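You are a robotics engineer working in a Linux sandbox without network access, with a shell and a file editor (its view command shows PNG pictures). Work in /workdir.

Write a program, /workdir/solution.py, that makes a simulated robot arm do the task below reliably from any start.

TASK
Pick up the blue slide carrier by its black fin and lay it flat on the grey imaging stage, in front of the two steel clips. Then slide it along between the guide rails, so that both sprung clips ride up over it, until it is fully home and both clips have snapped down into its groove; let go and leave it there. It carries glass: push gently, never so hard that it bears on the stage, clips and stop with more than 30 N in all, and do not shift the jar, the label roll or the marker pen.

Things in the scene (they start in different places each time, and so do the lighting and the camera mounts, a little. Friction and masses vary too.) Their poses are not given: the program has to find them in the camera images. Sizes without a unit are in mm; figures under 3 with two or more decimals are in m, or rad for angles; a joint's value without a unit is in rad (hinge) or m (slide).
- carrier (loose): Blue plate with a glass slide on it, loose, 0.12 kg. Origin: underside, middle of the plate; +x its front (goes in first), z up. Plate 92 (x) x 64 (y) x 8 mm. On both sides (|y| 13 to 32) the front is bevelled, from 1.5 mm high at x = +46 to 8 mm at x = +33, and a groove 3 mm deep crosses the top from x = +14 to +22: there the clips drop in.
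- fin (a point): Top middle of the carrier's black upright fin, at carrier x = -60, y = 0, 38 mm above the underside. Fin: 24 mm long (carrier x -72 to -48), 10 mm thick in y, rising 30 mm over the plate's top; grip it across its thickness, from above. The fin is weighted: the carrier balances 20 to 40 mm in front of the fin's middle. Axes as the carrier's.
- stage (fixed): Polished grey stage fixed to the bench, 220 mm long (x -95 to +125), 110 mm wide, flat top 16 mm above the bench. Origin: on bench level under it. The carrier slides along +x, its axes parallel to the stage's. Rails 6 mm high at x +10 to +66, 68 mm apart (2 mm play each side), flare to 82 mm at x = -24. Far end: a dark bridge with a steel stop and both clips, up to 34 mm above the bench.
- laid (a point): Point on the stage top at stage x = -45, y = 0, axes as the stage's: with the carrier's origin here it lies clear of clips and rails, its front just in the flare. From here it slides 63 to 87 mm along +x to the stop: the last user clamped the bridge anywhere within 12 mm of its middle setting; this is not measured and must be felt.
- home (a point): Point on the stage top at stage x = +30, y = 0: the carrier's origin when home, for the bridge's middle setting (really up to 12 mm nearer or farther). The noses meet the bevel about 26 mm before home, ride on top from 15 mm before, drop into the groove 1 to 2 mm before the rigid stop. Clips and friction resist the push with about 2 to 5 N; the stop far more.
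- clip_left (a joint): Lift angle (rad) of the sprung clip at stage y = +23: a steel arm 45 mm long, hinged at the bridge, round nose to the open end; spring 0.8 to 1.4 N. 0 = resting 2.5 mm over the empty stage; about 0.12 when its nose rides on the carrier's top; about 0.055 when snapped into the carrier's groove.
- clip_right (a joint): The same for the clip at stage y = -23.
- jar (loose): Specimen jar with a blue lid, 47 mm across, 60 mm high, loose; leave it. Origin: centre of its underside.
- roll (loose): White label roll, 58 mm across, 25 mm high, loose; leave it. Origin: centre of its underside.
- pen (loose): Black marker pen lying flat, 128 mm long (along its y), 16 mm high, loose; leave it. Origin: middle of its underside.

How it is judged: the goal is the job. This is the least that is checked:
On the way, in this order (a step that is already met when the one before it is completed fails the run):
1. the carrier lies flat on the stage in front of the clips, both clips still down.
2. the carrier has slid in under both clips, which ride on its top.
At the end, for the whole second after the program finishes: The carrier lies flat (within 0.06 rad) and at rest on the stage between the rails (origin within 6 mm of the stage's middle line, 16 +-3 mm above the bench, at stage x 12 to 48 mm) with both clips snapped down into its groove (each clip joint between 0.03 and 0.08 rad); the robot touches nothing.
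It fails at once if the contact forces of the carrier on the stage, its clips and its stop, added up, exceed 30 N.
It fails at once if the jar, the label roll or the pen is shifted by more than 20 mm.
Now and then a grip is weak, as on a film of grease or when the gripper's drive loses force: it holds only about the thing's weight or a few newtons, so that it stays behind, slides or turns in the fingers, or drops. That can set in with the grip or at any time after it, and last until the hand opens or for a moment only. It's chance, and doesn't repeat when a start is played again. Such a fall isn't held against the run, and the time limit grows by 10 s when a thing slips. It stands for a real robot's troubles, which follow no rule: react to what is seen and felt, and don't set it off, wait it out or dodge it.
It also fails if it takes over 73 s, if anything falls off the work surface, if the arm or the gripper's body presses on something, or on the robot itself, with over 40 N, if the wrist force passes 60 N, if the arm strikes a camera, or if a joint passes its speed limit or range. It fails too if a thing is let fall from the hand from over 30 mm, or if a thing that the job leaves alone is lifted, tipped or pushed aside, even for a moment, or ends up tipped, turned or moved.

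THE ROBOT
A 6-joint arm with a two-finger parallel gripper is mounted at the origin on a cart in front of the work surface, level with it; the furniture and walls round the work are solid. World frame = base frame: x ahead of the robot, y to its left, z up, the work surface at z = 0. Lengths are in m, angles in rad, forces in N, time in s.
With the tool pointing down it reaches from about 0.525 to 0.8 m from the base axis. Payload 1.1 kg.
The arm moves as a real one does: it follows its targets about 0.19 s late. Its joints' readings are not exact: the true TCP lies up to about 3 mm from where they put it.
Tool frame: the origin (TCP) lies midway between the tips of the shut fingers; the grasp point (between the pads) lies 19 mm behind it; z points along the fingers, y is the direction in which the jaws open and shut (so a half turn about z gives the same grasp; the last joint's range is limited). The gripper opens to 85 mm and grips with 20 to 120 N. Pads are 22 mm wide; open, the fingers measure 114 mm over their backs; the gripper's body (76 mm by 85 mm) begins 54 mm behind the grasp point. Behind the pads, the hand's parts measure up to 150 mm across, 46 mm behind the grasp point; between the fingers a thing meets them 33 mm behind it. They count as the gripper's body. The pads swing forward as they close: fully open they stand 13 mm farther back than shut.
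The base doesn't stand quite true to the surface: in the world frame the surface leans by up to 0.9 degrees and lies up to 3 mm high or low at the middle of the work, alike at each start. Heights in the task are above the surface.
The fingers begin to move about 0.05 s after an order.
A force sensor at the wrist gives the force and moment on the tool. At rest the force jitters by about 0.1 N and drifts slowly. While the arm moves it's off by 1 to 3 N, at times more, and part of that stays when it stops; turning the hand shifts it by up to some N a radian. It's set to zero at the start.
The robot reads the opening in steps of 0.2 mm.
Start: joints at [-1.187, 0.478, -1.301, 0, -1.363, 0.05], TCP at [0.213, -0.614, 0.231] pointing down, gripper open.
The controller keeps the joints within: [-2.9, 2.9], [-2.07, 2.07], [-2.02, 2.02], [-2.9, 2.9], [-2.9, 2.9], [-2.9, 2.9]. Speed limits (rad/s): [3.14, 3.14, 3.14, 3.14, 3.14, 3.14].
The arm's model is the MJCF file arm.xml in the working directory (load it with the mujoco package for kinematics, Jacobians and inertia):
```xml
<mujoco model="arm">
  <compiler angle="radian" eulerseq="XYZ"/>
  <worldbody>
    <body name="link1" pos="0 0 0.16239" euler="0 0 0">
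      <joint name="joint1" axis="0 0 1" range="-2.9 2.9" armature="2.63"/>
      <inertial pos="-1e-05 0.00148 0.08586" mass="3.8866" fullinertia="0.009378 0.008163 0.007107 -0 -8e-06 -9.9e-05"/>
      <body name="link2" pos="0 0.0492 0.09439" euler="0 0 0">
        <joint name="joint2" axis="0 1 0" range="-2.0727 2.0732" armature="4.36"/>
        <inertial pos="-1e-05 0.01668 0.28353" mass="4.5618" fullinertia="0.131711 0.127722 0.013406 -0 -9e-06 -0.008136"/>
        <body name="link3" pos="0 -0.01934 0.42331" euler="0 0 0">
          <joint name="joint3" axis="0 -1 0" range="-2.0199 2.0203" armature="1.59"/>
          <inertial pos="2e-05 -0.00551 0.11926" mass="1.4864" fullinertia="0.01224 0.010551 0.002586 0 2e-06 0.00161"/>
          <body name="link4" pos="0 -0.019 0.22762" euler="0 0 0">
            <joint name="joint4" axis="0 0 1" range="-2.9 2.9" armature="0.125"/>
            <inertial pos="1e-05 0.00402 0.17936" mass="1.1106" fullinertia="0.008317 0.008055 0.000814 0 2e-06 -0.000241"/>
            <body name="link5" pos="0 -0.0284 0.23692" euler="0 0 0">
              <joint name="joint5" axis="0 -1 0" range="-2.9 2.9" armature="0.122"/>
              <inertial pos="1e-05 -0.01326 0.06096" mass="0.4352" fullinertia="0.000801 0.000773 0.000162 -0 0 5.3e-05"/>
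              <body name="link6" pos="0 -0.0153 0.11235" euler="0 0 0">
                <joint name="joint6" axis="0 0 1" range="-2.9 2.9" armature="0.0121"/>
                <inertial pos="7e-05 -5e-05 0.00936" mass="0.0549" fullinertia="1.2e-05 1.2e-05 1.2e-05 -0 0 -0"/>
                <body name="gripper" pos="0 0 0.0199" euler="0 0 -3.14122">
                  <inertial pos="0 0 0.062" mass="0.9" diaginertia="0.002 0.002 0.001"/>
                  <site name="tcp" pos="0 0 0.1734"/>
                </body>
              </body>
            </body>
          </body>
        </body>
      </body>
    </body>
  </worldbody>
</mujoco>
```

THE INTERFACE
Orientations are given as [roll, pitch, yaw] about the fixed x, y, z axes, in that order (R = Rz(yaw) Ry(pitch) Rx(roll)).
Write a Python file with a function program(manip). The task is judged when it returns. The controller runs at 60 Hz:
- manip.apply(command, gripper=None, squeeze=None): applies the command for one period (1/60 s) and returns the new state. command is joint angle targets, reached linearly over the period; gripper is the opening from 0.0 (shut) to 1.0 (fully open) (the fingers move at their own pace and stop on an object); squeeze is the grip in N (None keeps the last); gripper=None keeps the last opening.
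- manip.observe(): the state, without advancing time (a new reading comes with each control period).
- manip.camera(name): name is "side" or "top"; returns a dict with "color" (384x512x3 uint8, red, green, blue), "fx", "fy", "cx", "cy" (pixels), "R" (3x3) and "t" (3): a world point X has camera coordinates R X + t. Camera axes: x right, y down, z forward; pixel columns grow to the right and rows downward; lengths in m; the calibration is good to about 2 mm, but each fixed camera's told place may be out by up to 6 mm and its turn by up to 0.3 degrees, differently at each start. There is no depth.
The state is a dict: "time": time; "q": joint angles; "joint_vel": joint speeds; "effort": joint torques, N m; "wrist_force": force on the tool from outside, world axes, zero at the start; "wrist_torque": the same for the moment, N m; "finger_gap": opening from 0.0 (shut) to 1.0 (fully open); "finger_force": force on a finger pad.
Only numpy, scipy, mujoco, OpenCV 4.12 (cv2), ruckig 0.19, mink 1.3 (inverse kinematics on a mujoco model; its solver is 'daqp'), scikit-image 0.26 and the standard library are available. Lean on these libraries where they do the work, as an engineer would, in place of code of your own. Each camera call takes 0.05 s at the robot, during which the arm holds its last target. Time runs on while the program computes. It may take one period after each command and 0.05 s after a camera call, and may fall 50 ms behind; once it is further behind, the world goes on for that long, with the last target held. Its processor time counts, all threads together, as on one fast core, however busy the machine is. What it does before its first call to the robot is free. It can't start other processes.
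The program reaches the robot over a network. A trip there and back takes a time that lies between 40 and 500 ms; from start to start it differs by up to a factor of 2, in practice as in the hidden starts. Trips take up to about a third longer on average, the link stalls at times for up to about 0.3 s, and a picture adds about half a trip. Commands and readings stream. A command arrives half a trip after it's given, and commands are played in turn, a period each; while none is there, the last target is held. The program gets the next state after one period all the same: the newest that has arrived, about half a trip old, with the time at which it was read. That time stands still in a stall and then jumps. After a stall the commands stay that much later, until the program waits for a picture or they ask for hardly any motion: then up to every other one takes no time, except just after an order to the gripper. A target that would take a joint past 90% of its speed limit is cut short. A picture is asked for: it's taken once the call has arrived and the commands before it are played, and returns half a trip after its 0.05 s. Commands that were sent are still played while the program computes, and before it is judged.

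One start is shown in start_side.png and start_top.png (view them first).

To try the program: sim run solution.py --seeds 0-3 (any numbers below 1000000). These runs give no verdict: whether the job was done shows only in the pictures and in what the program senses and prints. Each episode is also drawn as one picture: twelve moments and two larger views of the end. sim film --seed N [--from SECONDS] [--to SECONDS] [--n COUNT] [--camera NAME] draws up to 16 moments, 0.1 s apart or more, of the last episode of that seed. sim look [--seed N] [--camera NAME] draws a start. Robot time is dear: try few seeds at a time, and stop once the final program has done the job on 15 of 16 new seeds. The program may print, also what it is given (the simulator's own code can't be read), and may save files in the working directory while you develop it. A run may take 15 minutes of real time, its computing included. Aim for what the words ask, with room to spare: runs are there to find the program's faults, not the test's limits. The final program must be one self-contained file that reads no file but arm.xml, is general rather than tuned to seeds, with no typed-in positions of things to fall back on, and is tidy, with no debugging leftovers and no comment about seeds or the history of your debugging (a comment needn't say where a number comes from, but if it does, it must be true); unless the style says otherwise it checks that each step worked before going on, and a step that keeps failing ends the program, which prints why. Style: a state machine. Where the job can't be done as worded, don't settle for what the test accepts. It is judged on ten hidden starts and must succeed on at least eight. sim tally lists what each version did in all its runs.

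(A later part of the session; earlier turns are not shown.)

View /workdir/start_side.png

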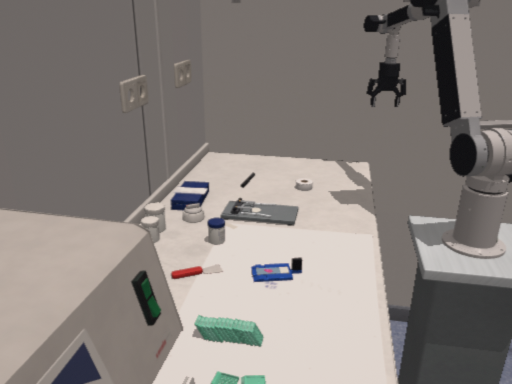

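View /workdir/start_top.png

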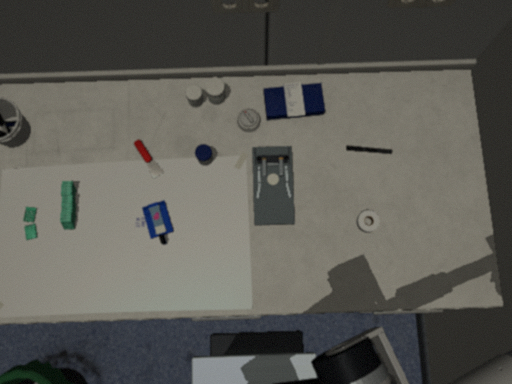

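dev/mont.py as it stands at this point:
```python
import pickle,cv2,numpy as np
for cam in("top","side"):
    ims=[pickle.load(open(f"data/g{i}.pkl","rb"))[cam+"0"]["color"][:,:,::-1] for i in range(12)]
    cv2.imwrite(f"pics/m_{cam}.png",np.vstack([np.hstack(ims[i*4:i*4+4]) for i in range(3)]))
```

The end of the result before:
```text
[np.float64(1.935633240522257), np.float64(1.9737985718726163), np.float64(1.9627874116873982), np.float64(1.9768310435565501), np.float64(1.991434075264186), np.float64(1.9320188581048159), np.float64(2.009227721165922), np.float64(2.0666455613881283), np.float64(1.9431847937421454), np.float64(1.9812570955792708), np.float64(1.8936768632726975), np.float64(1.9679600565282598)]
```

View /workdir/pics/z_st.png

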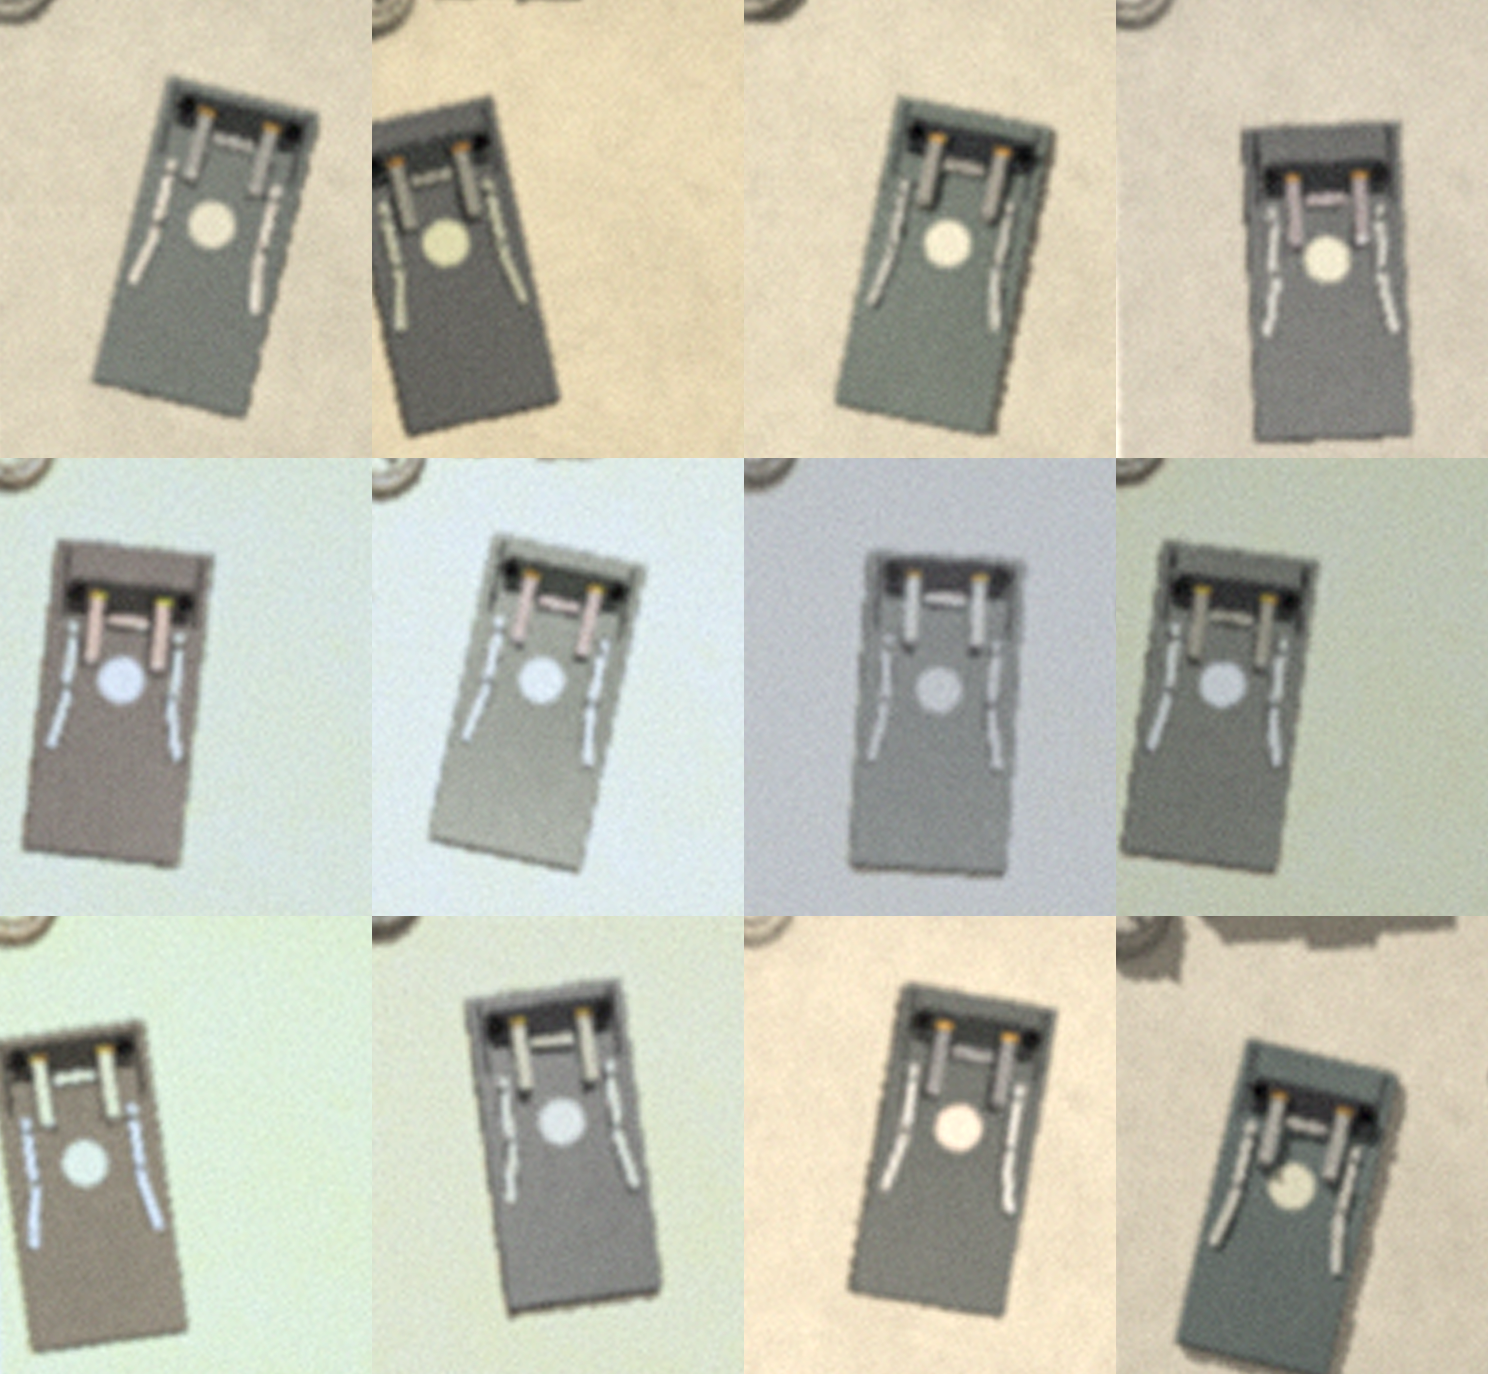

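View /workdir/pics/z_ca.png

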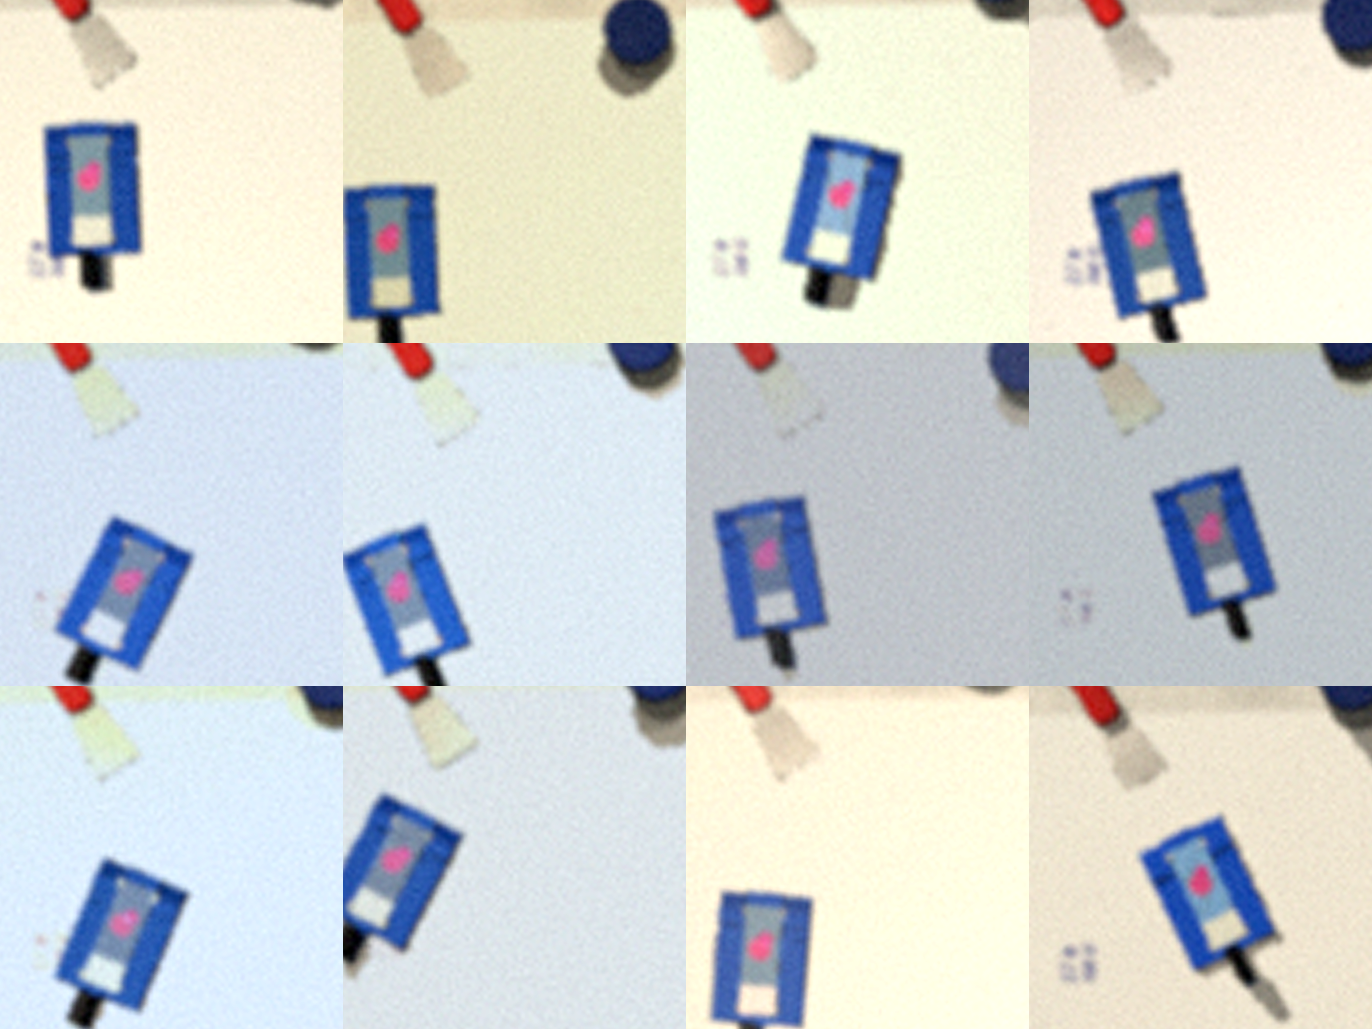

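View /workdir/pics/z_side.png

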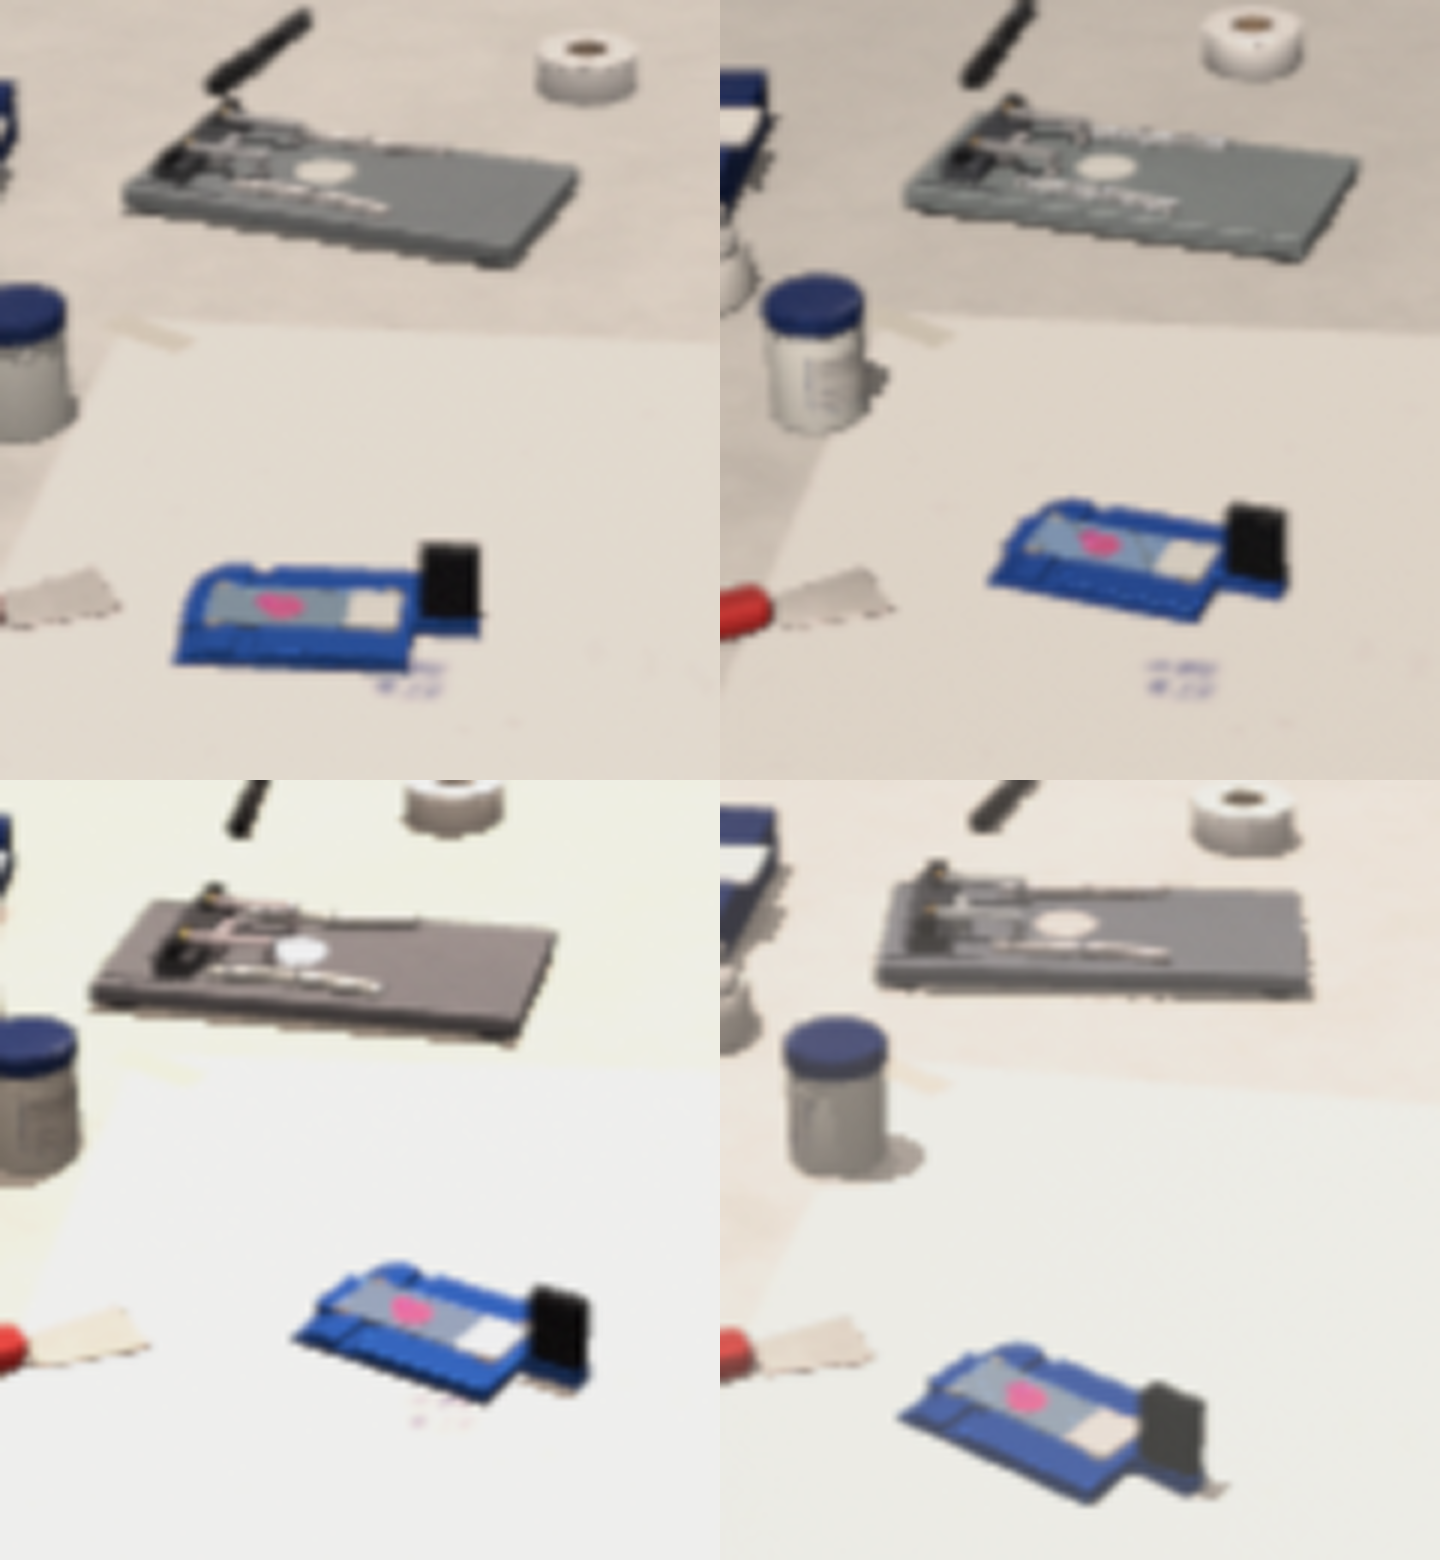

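```bash
cd /workdir; cat > dev/vis.py <<'E'
import numpy as np, cv2
from scipy.optimize import least_squares
from scipy.spatial.transform import Rotation
from scipy.special import expit
MM=1e-3
def pose(x,y,z,yaw,pitch=0.,roll=0.):
    T=np.eye(4); T[:3,:3]=Rotation.from_euler("ZYX",[yaw,pitch,roll]).as_matrix(); T[:3,3]=x,y,z; return T
def xf(T,p): return np.asarray(p)@T[:3,:3].T+T[:3,3]
def project(c,P):
    p=P@np.asarray(c["R"]).T+c["t"]
    return np.stack([c["fx"]*p[...,0]/p[...,2]+c["cx"],c["fy"]*p[...,1]/p[...,2]+c["cy"]],-1)
def prism(xy,*zs): return np.array([(x,y,z) for x,y in xy for z in zs])*MM
def box(x0,x1,y0,y1,*zs): return prism([(x0,y0),(x1,y0),(x1,y1),(x0,y1)],*zs)
def disc(x,y,r,z): 
    a=np.arange(12)*np.pi/6; return prism(zip(x+r*np.cos(a),y+r*np.sin(a)),z)
def cover(poly,uv,blur=0.42):
    h=cv2.convexHull(poly.astype('f4'))[:,0].astype(float)
    e=np.roll(h,-1,0)-h; L=np.hypot(*e.T); 
    n=np.stack([-e[:,1],e[:,0]],1)/(L[:,None]+1e-9)
    d=n@uv.T-(n*h).sum(1)[:,None]
    return expit(d.min(0)/blur)
def rectify(c,T,x0,x1,y0,y1,z,res):
    X,Y=np.meshgrid(np.arange(x1,x0,-res),np.arange(y1,y0,-res),indexing='ij')
    uv=project(c,xf(T,np.stack([X,Y,X*0+z],-1))).astype('f4')
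    return cv2.remap(c["color"],uv[...,0],uv[...,1],cv2.INTER_CUBIC)
def stage_layers(b=0):
    rails=[]
    for s in(-1,1):
        rails+=[box(10,66,34*s,40*s,22),prism([(10,34*s),(10,40*s),(-24,47*s),(-24,41*s)],22)]
    return [[box(-95,125,-55,55,0,16)],[box(-95,125,-55,55,16)],[disc(30,0,16,16)],rails,[box(82+b,104+b,-44,44,30)],
       [box(76+b,82+b,-12,12,26)],[box(46+b,95+b,19*s,27*s,28) for s in(-1,1)]]
def carrier_layers():
    plate=np.vstack([box(-46,46,-32,32,0,1.5),box(-46,33,-32,32,8)])
    return [[plate,box(-72,-46,-8,8,0,8)],[box(-46,33,-32,32,8),box(33,46,-13,13,8)],[box(-38,38,-12.5,12.5,9)],[box(-38,-19,-12.5,12.5,9)],[disc(8,0,8,9)],[box(-72,-48,-5,5,8,38)]]
def design(c,uv,T,layers):
    W=[np.ones(len(uv))]
    for L in layers:
        a=np.minimum(sum(cover(project(c,xf(T,p)),uv) for p in L),1)
        W=[w*(1-a) for w in W]+[a]
    return np.stack(W,1)
def roi(c,T,layers,pad):
    m=np.zeros(c["color"].shape[:2],'u1')
    for L in layers:
        for p in L: cv2.fillConvexPoly(m,cv2.convexHull(np.round(project(c,xf(T,p))).astype('i4')),1)
    m=cv2.dilate(m,cv2.getStructuringElement(cv2.MORPH_ELLIPSE,(2*pad+1,)*2))
    v,u=np.nonzero(m); return np.stack([u,v],1).astype(float),c["color"][v,u].astype(float)
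def resid(A,I):
    return I-A@np.linalg.solve(A.T@A+1e-6*np.eye(A.shape[1]),A.T@I)
def shadow(T,parts,s):
    sw=T[:3,:3].T@np.array([s[0],s[1],0])
    return [np.vstack([p*[1,1,0],p*[1,1,0]+p[:,2:]*sw]) for p in parts]
def coarse(c,layers,z,feat):
    res=.004; x0,x1,y0,y1=.36,.92,-.6,.6
    im=feat(rectify(c,np.eye(4),x0,x1,y0,y1,z,res).astype('f4'))
    return im
E
cat > dev/t1.py <<'E'
import sys; sys.path.insert(0,'dev')
from vis import *
import pickle,time
G=[pickle.load(open(f"data/g{i}.pkl","rb")) for i in range(12)]
def find(c,layers,shades,z,feat,half):
    res=.004; x0,x1,y0,y1=.30,.95,-.6,.6
    im=feat(rectify(c,np.eye(4),x0,x1,y0,y1,z,res).astype('f4'))
    best=(-1,)
    n=int(half/res)
    for yaw in np.radians(np.arange(-180,180,6)):
        t=np.full((2*n+1,)*2,shades[0],'f4'); T=pose(0,0,0,yaw)
        for L,s in zip(layers,shades[1:]):
            for p in L: cv2.fillConvexPoly(t,cv2.convexHull(np.round((n-xf(T,p)[:,1::-1]/res)*16).astype('i4')),s,shift=4)
        r=cv2.matchTemplate(im,cv2.GaussianBlur(t,(0,0),.8),cv2.TM_CCOEFF_NORMED)
        _,m,_,(j,i)=cv2.minMaxLoc(r)
        if m>best[0]: best=(m,x1-(i+n)*res,y1-(j+n)*res,yaw)
    return best
out=[];ta=[];ca=[]
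for g in G:
    c=g["top0"];t0=time.time()
    s=find(c,stage_layers(),[1,.4,.4,1,1,.2,.7,.7],.016,lambda i:i.mean(2),.13)
    k=find(c,carrier_layers(),[0,1,1,.4,0,0,0],.008,lambda i:i[...,2]-(i[...,0]+i[...,1])/2,.08)
    t1=time.time()
    o=[]
    for key in("top0","top1","side0"):
        c=g[key]
        uv,I=roi(c,pose(s[1],s[2],0,s[3]),stage_layers(),5)
        def f(p):
            T=pose(p[0]*MM,p[1]*MM,0,p[2]*.01);L=stage_layers(p[3])
            return resid(design(c,uv,T,[shadow(T,L[0],p[4:6]*.1)]+L),I).ravel()
        r=least_squares(f,[s[1]/MM,s[2]/MM,s[3]*100,0,.5,.5],loss='soft_l1',f_scale=6,xtol=1e-5,ftol=1e-4,max_nfev=25)
        uv,I=roi(c,pose(k[1],k[2],0,k[3]),carrier_layers(),4)
        def f2(p):
            T=pose(p[0]*MM,p[1]*MM,0,p[2]*.01);L=carrier_layers()
            return resid(design(c,uv,T,[shadow(T,L[0]+L[-1],p[3:5]*.1)]+L),I).ravel()
        r2=least_squares(f2,[k[1]/MM,k[2]/MM,k[3]*100,.5,.5],loss='soft_l1',f_scale=6,xtol=1e-5,ftol=1e-4,max_nfev=25)
        print(key,r.x.round(1),r.fun.std().round(1),r2.x.round(1),r2.fun.std().round(1))
        if key=="top0":
            p=r.x;ta.append(rectify(c,pose(p[0]*MM,p[1]*MM,0,p[2]*.01),-.11,.14,-.07,.07,.020,.00025))
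            p=r2.x;ca.append(rectify(c,pose(p[0]*MM,p[1]*MM,0,p[2]*.01),-.11,.14,-.07,.07,.008,.00025))
    print(np.round(s,2),np.round(k,2),t1-t0,time.time()-t1)
im=np.hstack([np.mean(ta,0),np.mean(ca,0),ta[11]])[:,:,::-1]*1.7
im=im.clip(0,255).astype('u1').copy()
for x in range(-100,140,10): cv2.line(im,(0,(140-x)*4),(12,(140-x)*4),(0,0,255)); cv2.putText(im,str(x),(14,(140-x)*4+4),0,.4,(0,0,255))
cv2.imwrite("pics/avg.png",im)
E
OMP_NUM_THREADS=1 python3 dev/t1.py
```

View /workdir/pics/avg.png

```text
top0 [ 5.820e+02 -1.401e+02 -2.090e+01  0.000e+00  5.000e-01  5.000e-01] 11.1 [5.582e+02 2.665e+02 0.000e+00 5.000e-01 5.000e-01] 15.9
top1 [ 5.82e+02 -1.40e+02 -2.09e+01  0.00e+00  5.00e-01  5.00e-01] 11.1 [5.587e+02 2.652e+02 0.000e+00 5.000e-01 5.000e-01] 13.9
side0 [ 5.82e+02 -1.40e+02 -2.09e+01  0.00e+00  5.00e-01  5.00e-01] 35.4 [5.528e+02 2.732e+02 0.000e+00 5.000e-01 5.000e-01] 40.9
[ 0.93  0.58 -0.14 -0.21] [0.93 0.56 0.27 0.  ] 0.09075188636779785 0.31353163719177246
top0 [ 5.693e+02 -5.600e+01  2.090e+01  0.000e+00  5.000e-01  5.000e-01] 8.0 [5.154e+02 2.966e+02 0.000e+00 5.000e-01 5.000e-01] 11.9
top1 [ 5.694e+02 -5.600e+01  2.090e+01  0.000e+00  5.000e-01  5.000e-01] 8.0 [5.152e+02 2.965e+02 0.000e+00 5.000e-01 5.000e-01] 11.8
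side0 [ 5.742e+02 -6.370e+01  1.770e+01  0.000e+00  5.000e-01  5.000e-01] 30.1 [5.179e+02 2.930e+02 0.000e+00 5.000e-01 5.000e-01] 17.5
[ 0.96  0.57 -0.06  0.21] [0.93 0.51 0.3  0.  ] 0.08015990257263184 0.2581441402435303
top0 [ 5.70e+02 -1.36e+02 -2.09e+01  0.00e+00  5.00e-01  5.00e-01] 11.2 [ 5.457e+02  2.219e+02 -2.090e+01  5.000e-01  5.000e-01] 14.5
top1 [ 5.70e+02 -1.36e+02 -2.09e+01  0.00e+00  5.00e-01  5.00e-01] 11.2 [ 5.458e+02  2.234e+02 -2.090e+01  5.000e-01  5.000e-01] 17.6
side0 [ 5.697e+02 -1.353e+02 -1.900e+01  0.000e+00  5.000e-01  5.000e-01] 28.7 [ 5.470e+02  2.284e+02 -2.090e+01  5.000e-01  5.000e-01] 39.2
[ 0.93  0.57 -0.14 -0.21] [ 0.92  0.55  0.22 -0.21] 0.08000874519348145 0.23883056640625
top0 [ 5.58e+02 -1.48e+02  0.00e+00  0.00e+00  5.00e-01  5.00e-01] 10.2 [5.190e+02 2.476e+02 2.090e+01 5.000e-01 5.000e-01] 12.4
top1 [ 5.58e+02 -1.48e+02  0.00e+00  0.00e+00  5.00e-01  5.00e-01] 10.2 [5.183e+02 2.473e+02 2.110e+01 5.000e-01 5.000e-01] 13.5
side0 [ 5.575e+02 -1.486e+02  0.000e+00  0.000e+00  5.000e-01  5.000e-01] 17.6 [5.200e+02 2.484e+02 2.090e+01 5.000e-01 5.000e-01] 18.8
[ 0.93  0.56 -0.15  0.  ] [0.92 0.52 0.25 0.21] 0.08405590057373047 0.28602075576782227
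top0 [ 5.838e+02 -8.070e+01 -1.050e+01  0.000e+00  5.000e-01  5.000e-01] 9.3 [ 5.162e+02  2.446e+02 -4.310e+01  5.000e-01  5.000e-01] 10.3
top1 [ 5.841e+02 -8.070e+01 -1.050e+01  0.000e+00  5.000e-01  5.000e-01] 9.4 [ 5.164e+02  2.450e+02 -4.180e+01  5.000e-01  5.000e-01] 11.6
side0 [ 5.824e+02 -7.990e+01 -1.050e+01  0.000e+00  5.000e-01  5.000e-01] 26.7 [ 5.14e+02  2.44e+02 -4.19e+01  5.00e-01  5.00e-01] 40.7
[ 0.95  0.58 -0.08 -0.1 ] [ 0.9   0.51  0.24 -0.42] 0.08116292953491211 0.27953147888183594
top0 [ 5.854e+02 -1.120e+02 -2.090e+01  0.000e+00  5.000e-01  5.000e-01] 7.4 [5.109e+02 2.859e+02 3.140e+01 5.000e-01 5.000e-01] 12.5
top1 [ 5.854e+02 -1.120e+02 -2.090e+01  0.000e+00  5.000e-01  5.000e-01] 7.4 [5.118e+02 2.863e+02 3.140e+01 5.000e-01 5.000e-01] 11.8
side0 [ 5.86e+02 -1.12e+02 -2.09e+01  0.00e+00  5.00e-01  5.00e-01] 27.5 [5.185e+02 2.890e+02 3.140e+01 5.000e-01 5.000e-01] 29.9
[ 0.91  0.59 -0.11 -0.21] [0.9  0.51 0.29 0.31] 0.08118081092834473 0.21698260307312012
top0 [ 5.78e+02 -1.32e+02 -1.05e+01  0.00e+00  5.00e-01  5.00e-01] 10.5 [5.339e+02 2.725e+02 2.090e+01 5.000e-01 5.000e-01] 7.6
top1 [ 5.78e+02 -1.32e+02 -1.05e+01  0.00e+00  5.00e-01  5.00e-01] 10.5 [5.341e+02 2.726e+02 2.090e+01 5.000e-01 5.000e-01] 7.6
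side0 [ 5.746e+02 -1.315e+02 -1.050e+01  0.000e+00  5.000e-01  5.000e-01] 21.4 [5.338e+02 2.806e+02 2.090e+01 5.000e-01 5.000e-01] 16.5
[ 0.89  0.58 -0.13 -0.1 ] [0.92 0.53 0.27 0.21] 0.07930421829223633 0.22488117218017578
top0 [ 5.806e+02 -7.200e+01 -1.050e+01  0.000e+00  5.000e-01  5.000e-01] 7.9 [5.520e+02 2.009e+02 3.140e+01 5.000e-01 5.000e-01] 7.6
top1 [ 5.806e+02 -7.140e+01 -1.060e+01  0.000e+00  5.000e-01  5.000e-01] 7.6 [5.523e+02 2.000e+02 3.140e+01 5.000e-01 5.000e-01] 8.9
side0 [ 5.826e+02 -7.200e+01 -1.050e+01  0.000e+00  5.000e-01  5.000e-01] 32.9 [5.522e+02 2.089e+02 3.120e+01 5.000e-01 5.000e-01] 21.1
[ 0.94  0.58 -0.07 -0.1 ] [0.91 0.55 0.2  0.31] 0.07951498031616211 0.25885629653930664
top0 [ 5.68e+02 -6.35e+01  1.05e+01  0.00e+00  5.00e-01  5.00e-01] 12.6 [ 5.165e+02  2.453e+02 -4.180e+01  5.000e-01  5.000e-01] 9.1
top1 [ 5.679e+02 -6.300e+01  1.050e+01  0.000e+00  5.000e-01  5.000e-01] 12.4 [ 5.165e+02  2.468e+02 -4.190e+01  5.000e-01  5.000e-01] 11.6
side0 [ 5.749e+02 -6.400e+01  1.050e+01  0.000e+00  5.000e-01  5.000e-01] 29.1 [ 5.184e+02  2.424e+02 -4.190e+01  5.000e-01  5.000e-01] 25.9
[ 0.93  0.57 -0.06  0.1 ] [ 0.86  0.51  0.25 -0.42] 0.07891345024108887 0.23949837684631348
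top0 [ 5.959e+02 -1.359e+02  1.050e+01  0.000e+00  5.000e-01  5.000e-01] 11.0 [ 5.620e+02  2.959e+02 -5.220e+01  5.000e-01  5.000e-01] 12.3
top1 [ 5.959e+02 -1.360e+02  1.050e+01  0.000e+00  5.000e-01  5.000e-01] 11.0 [ 5.609e+02  2.978e+02 -4.260e+01  5.000e-01  5.000e-01] 12.2
side0 [ 5.94e+02 -1.36e+02  1.05e+01  0.00e+00  5.00e-01  5.00e-01] 42.0 [ 5.62e+02  2.96e+02 -5.24e+01  5.00e-01  5.00e-01] 54.2
[ 0.92  0.59 -0.14  0.1 ] [ 0.91  0.56  0.3  -0.52] 0.07970643043518066 0.20235133171081543
top0 [ 5.926e+02 -1.441e+02 -2.090e+01  0.000e+00  5.000e-01  5.000e-01] 8.9 [499.9 277.6 -10.5   0.5   0.5] 8.7
top1 [ 5.923e+02 -1.439e+02 -2.090e+01  0.000e+00  5.000e-01  5.000e-01] 8.9 [499.2 277.7 -10.5   0.5   0.5] 9.3
side0 [ 5.951e+02 -1.339e+02 -2.090e+01  0.000e+00  5.000e-01  5.000e-01] 17.5 [ 5.009e+02  2.782e+02 -1.050e+01  5.000e-01  5.000e-01] 31.5
[ 0.95  0.59 -0.14 -0.21] [ 0.92  0.5   0.28 -0.1 ] 0.0799098014831543 0.29555463790893555
top0 [ 5.46e+02 -1.16e+02 -2.09e+01  0.00e+00  5.00e-01  5.00e-01] 12.4 [5.461e+02 2.045e+02 4.190e+01 5.000e-01 5.000e-01] 13.0
top1 [ 5.46e+02 -1.16e+02 -2.09e+01  0.00e+00  5.00e-01  5.00e-01] 12.4 [5.459e+02 2.042e+02 4.190e+01 5.000e-01 5.000e-01] 13.2
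side0 [ 5.722e+02 -1.160e+02 -2.090e+01  0.000e+00  5.000e-01  5.000e-01] 14.6 [5.46e+02 2.04e+02 4.19e+01 5.00e-01 5.00e-01] 37.0
[ 0.94  0.55 -0.12 -0.21] [0.92 0.55 0.2  0.42] 0.08040571212768555 0.2017965316772461
```

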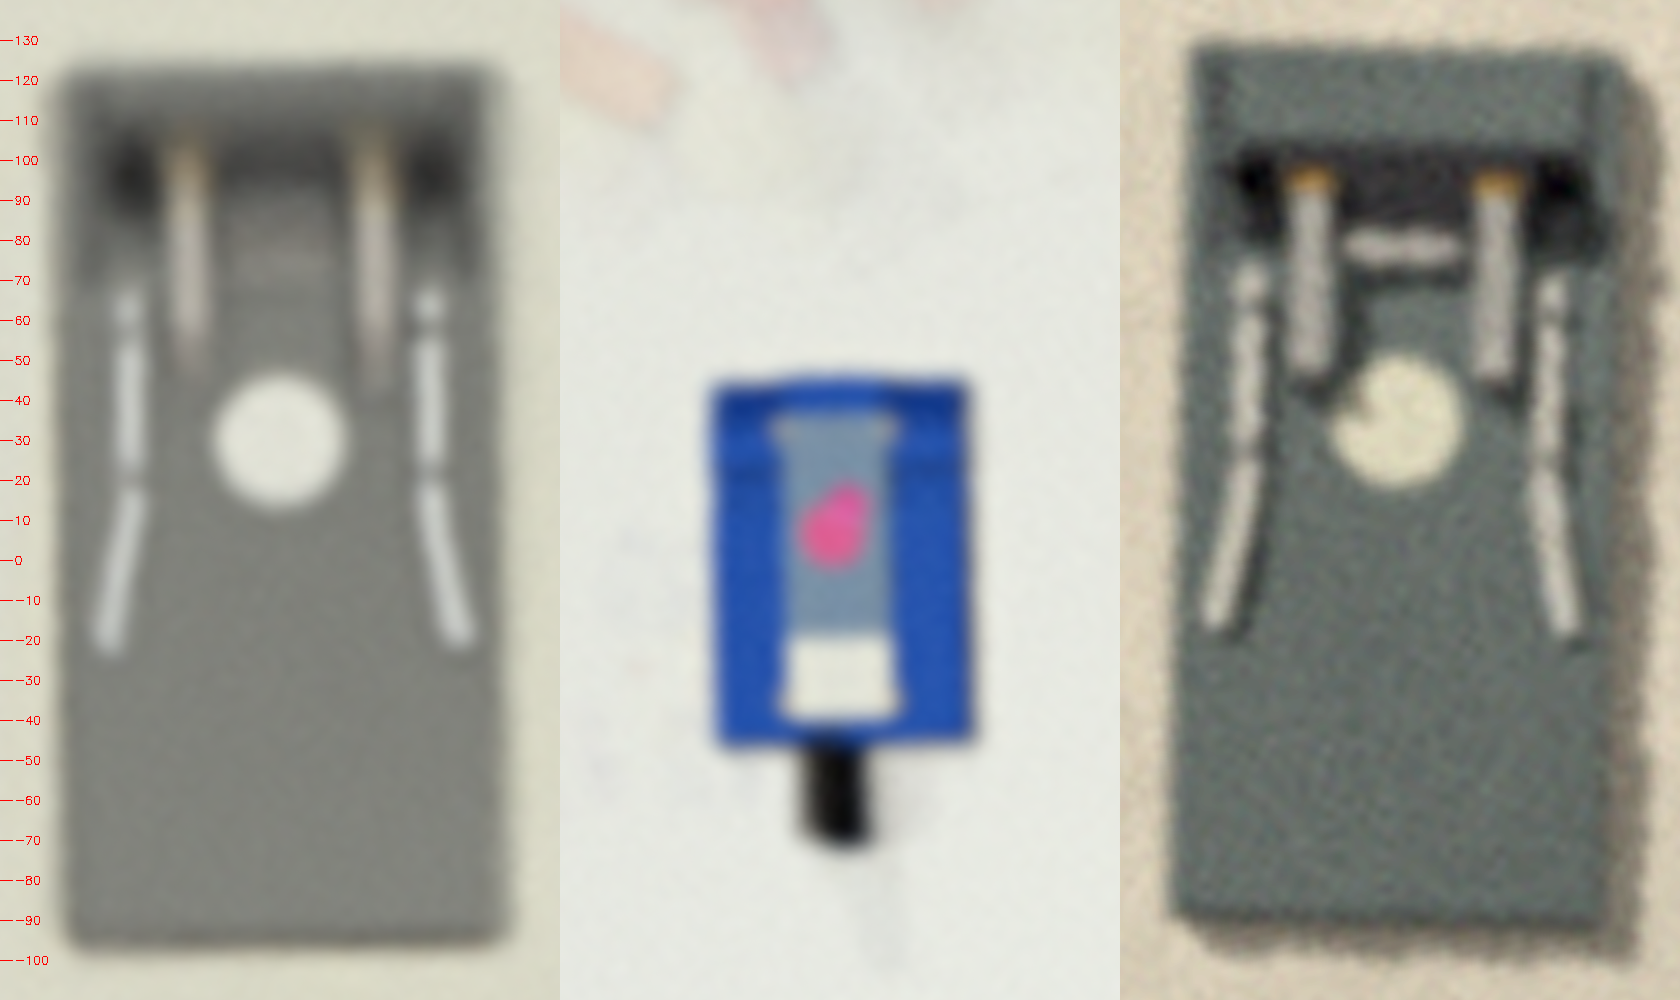

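```bash
cd /workdir; sed -i "s/h=cv2.convexHull(poly.astype('f4'))\[:,0\].astype(float)/h=poly[cv2.convexHull(poly.astype('f4'),returnPoints=False)[:,0]]/; s/box(82+b,104+b,-44,44,30)/box(82+b,102+b,-44,44,26)/; s/box(76+b,82+b,-12,12,26)/box(76+b,82+b,-14,14,26)/; s/box(46+b,95+b,19\*s,27\*s,28)/box(46+b,95+b,18*s,28*s,28)/" dev/vis.py; sed -i 's/^import pickle,time/import pickle,time; np.set_printoptions(suppress=True,linewidth=200)/' dev/t1.py; OMP_NUM_THREADS=1 python3 dev/t1.py
```

View /workdir/pics/avg.png

```text
top0 [ 582.8 -140.6  -24.5   10.4   -0.4   -2.7] 5.4 [558.4 265.8   4.8   0.4   1.8] 10.0
top1 [ 582.8 -140.6  -24.5   10.5   -0.7   -2.7] 5.4 [558.4 265.8   4.8   0.9   1.9] 10.0
side0 [ 576.6 -116.2  -24.2    5.6    5.9  -25. ] 21.2 [ 550.5  283.4    2.3    6.3 -151.6] 19.1
[ 0.93  0.58 -0.14 -0.21] [0.93 0.56 0.27 0.  ] 0.08567261695861816 0.4636716842651367
top0 [ 569.5  -57.2   21.8   -2.  -122.   -19.6] 6.5 [515.  297.4   4.8   7.3   3.9] 9.3
top1 [569.5 -57.3  21.8  -2.  -82.2 -14. ] 6.5 [515.  297.4   4.8   7.8   4.2] 9.3
side0 [575.3 -64.5  22.7  -4.6  26.5   7.4] 28.1 [518.2 293.    3.2   0.1  -3.3] 15.5
[ 0.95  0.57 -0.06  0.21] [0.93 0.51 0.3  0.  ] 0.08277344703674316 0.4987213611602783
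top0 [ 570.1 -136.   -20.6    5.4   -0.3   -4.2] 7.4 [546.  222.1 -21.7   0.3  -4.9] 10.1
top1 [ 570.1 -136.1  -20.6    5.2   -0.2   -4.2] 7.4 [546.  222.1 -21.7   0.3  -4.9] 10.0
side0 [ 570.7 -111.8  -21.9    3.2    5.1  -23.7] 17.0 [546.1 238.2 -22.9   1.4 -16.5] 11.7
[ 0.93  0.57 -0.14 -0.21] [ 0.92  0.55  0.22 -0.21] 0.0823812484741211 0.5222671031951904
top0 [ 558.1 -148.6    4.1   -6.9  -22.     1.6] 6.1 [519.9 247.5  22.8   0.4   1.6] 10.1
top1 [ 558.2 -148.6    4.1   -6.9    0.5    1.4] 6.1 [519.9 247.5  23.    0.1   1.5] 10.0
side0 [ 558.  -153.4    2.5   -6.1    1.   -24.8] 13.3 [520.3 249.9  24.1   1.6 -16.6] 12.9
[ 0.92  0.56 -0.15  0.  ] [0.92 0.52 0.25 0.21] 0.08158349990844727 0.5695981979370117
top0 [584.3 -80.8 -11.5  -8.3 155.  -25.4] 6.1 [515.9 243.2 -46.4   1.3   2.1] 7.5
top1 [584.5 -80.8 -11.5  -8.6   4.   -1.1] 6.1 [516.  243.2 -46.4   1.3   2.1] 7.5
side0 [587.3 -76.2 -11.2  -9.    5.6 -24.1] 17.5 [516.2 247.9 -48.2 -26.3  13.1] 19.2
[ 0.94  0.58 -0.08 -0.1 ] [ 0.9   0.51  0.24 -0.42] 0.0842440128326416 0.5052933692932129
top0 [ 584.3 -112.   -21.6    5.1  -18.4    3.7] 6.7 [511.4 287.5  36.5   0.5   1.8] 8.0
top1 [ 584.6 -112.1  -21.6    4.9    3.2   -1.3] 6.6 [511.4 287.5  36.5   0.5   1.9] 8.0
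side0 [592.5 -99.2 -21.3   3.1   5.8 -24. ] 13.0 [516.8 296.7  38.2   1.1 -16.1] 9.8
[ 0.91  0.59 -0.11 -0.21] [0.9  0.51 0.29 0.31] 0.08258867263793945 0.5699734687805176
top0 [ 577.1 -134.    -6.2   14.3   -1.5    0.1] 5.1 [533.7 271.9  17.7   0.2   1.8] 6.1
top1 [ 577.2 -134.1   -6.1   14.2   -1.5    0.1] 5.2 [533.8 272.1  18.   -0.7   7. ] 6.4
side0 [ 573.1 -127.2   -8.1   15.6    0.5  -24.1] 15.5 [533.4 279.6  17.7   1.4 -16. ] 12.9
[ 0.89  0.58 -0.13 -0.1 ] [0.92 0.53 0.27 0.21] 0.08119320869445801 0.6911046504974365
top0 [581.4 -70.2 -13.6  -1.8   9.5  -6.6] 5.4 [552.  200.8  29.4   0.1   1. ] 6.9
top1 [581.4 -70.3 -13.6  -1.8   3.2  -1.5] 5.3 [552.  200.8  29.4   0.1   1. ] 6.8
side0 [581.6 -65.7 -14.1  -1.9   6.1 -24.4] 28.4 [552.  205.   28.9 -24.5 -34.7] 18.6
[ 0.94  0.58 -0.07 -0.1 ] [0.91 0.55 0.2  0.31] 0.07894229888916016 0.4629933834075928
top0 [566.7 -63.5  13.9  11.3   3.9  -1. ] 6.1 [516.8 245.5 -39.6   0.   -0. ] 8.3
top1 [566.6 -63.5  13.9  11.3   0.2   1.3] 6.0 [516.8 245.4 -39.5  -0.   -0.1] 8.3
side0 [568.1 -75.8  12.4  10.5 -78.2 705.2] 22.8 [516.  237.7 -40.    0.3   0.4] 10.5
[ 0.92  0.57 -0.06  0.1 ] [ 0.86  0.51  0.25 -0.42] 0.078948974609375 0.51236891746521
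top0 [  594.5  -136.5    13.3     8.8 -1459.8  -194.9] 7.3 [561.1 295.9 -47.5   1.4   2.6] 7.9
top1 [  594.5  -136.5    13.3     8.8 -2575.5  -342.1] 7.3 [561.1 295.9 -47.5   1.5   2.6] 8.0
side0 [ 590.2 -109.6   13.2    5.8   -2.1  -66.2] 24.1 [554.2 314.7 -48.5 -12.6  -9.3] 15.2
[ 0.92  0.59 -0.14  0.1 ] [ 0.91  0.56  0.3  -0.52] 0.08068037033081055 0.4766266345977783
top0 [ 591.9 -144.3  -17.8    3.1    0.5    1.4] 6.4 [500.  277.9  -8.2   0.9   2.2] 7.6
top1 [ 591.9 -144.3  -17.8    3.     0.5    1.4] 6.4 [500.  277.9  -8.2   1.    2.2] 7.6
side0 [ 592.9 -127.3  -18.5    1.9   -1.7   -6.7] 14.4 [499.7 289.7  -9.  -35.4   0.4] 10.2
[ 0.95  0.59 -0.14 -0.21] [ 0.92  0.5   0.28 -0.1 ] 0.0799252986907959 0.401989221572876
top0 [ 550.  -116.   -23.3   -5.3   -4.8   -5.5] 7.2 [545.8 205.7  45.6  -5.6  -4.8] 9.5
top1 [ 549.1 -116.4  -23.    -4.6   21.2    9.1] 10.3 [545.7 205.7  45.7  -5.6  -4.7] 9.5
side0 [ 567.5 -115.1  -26.8   -2.9   -7.7   -8.8] 12.8 [ 563.8  206.7   45.4 1296.2  373.2] 10.4
[ 0.93  0.55 -0.12 -0.21] [0.92 0.55 0.2  0.42] 0.07926392555236816 0.693213939666748
```

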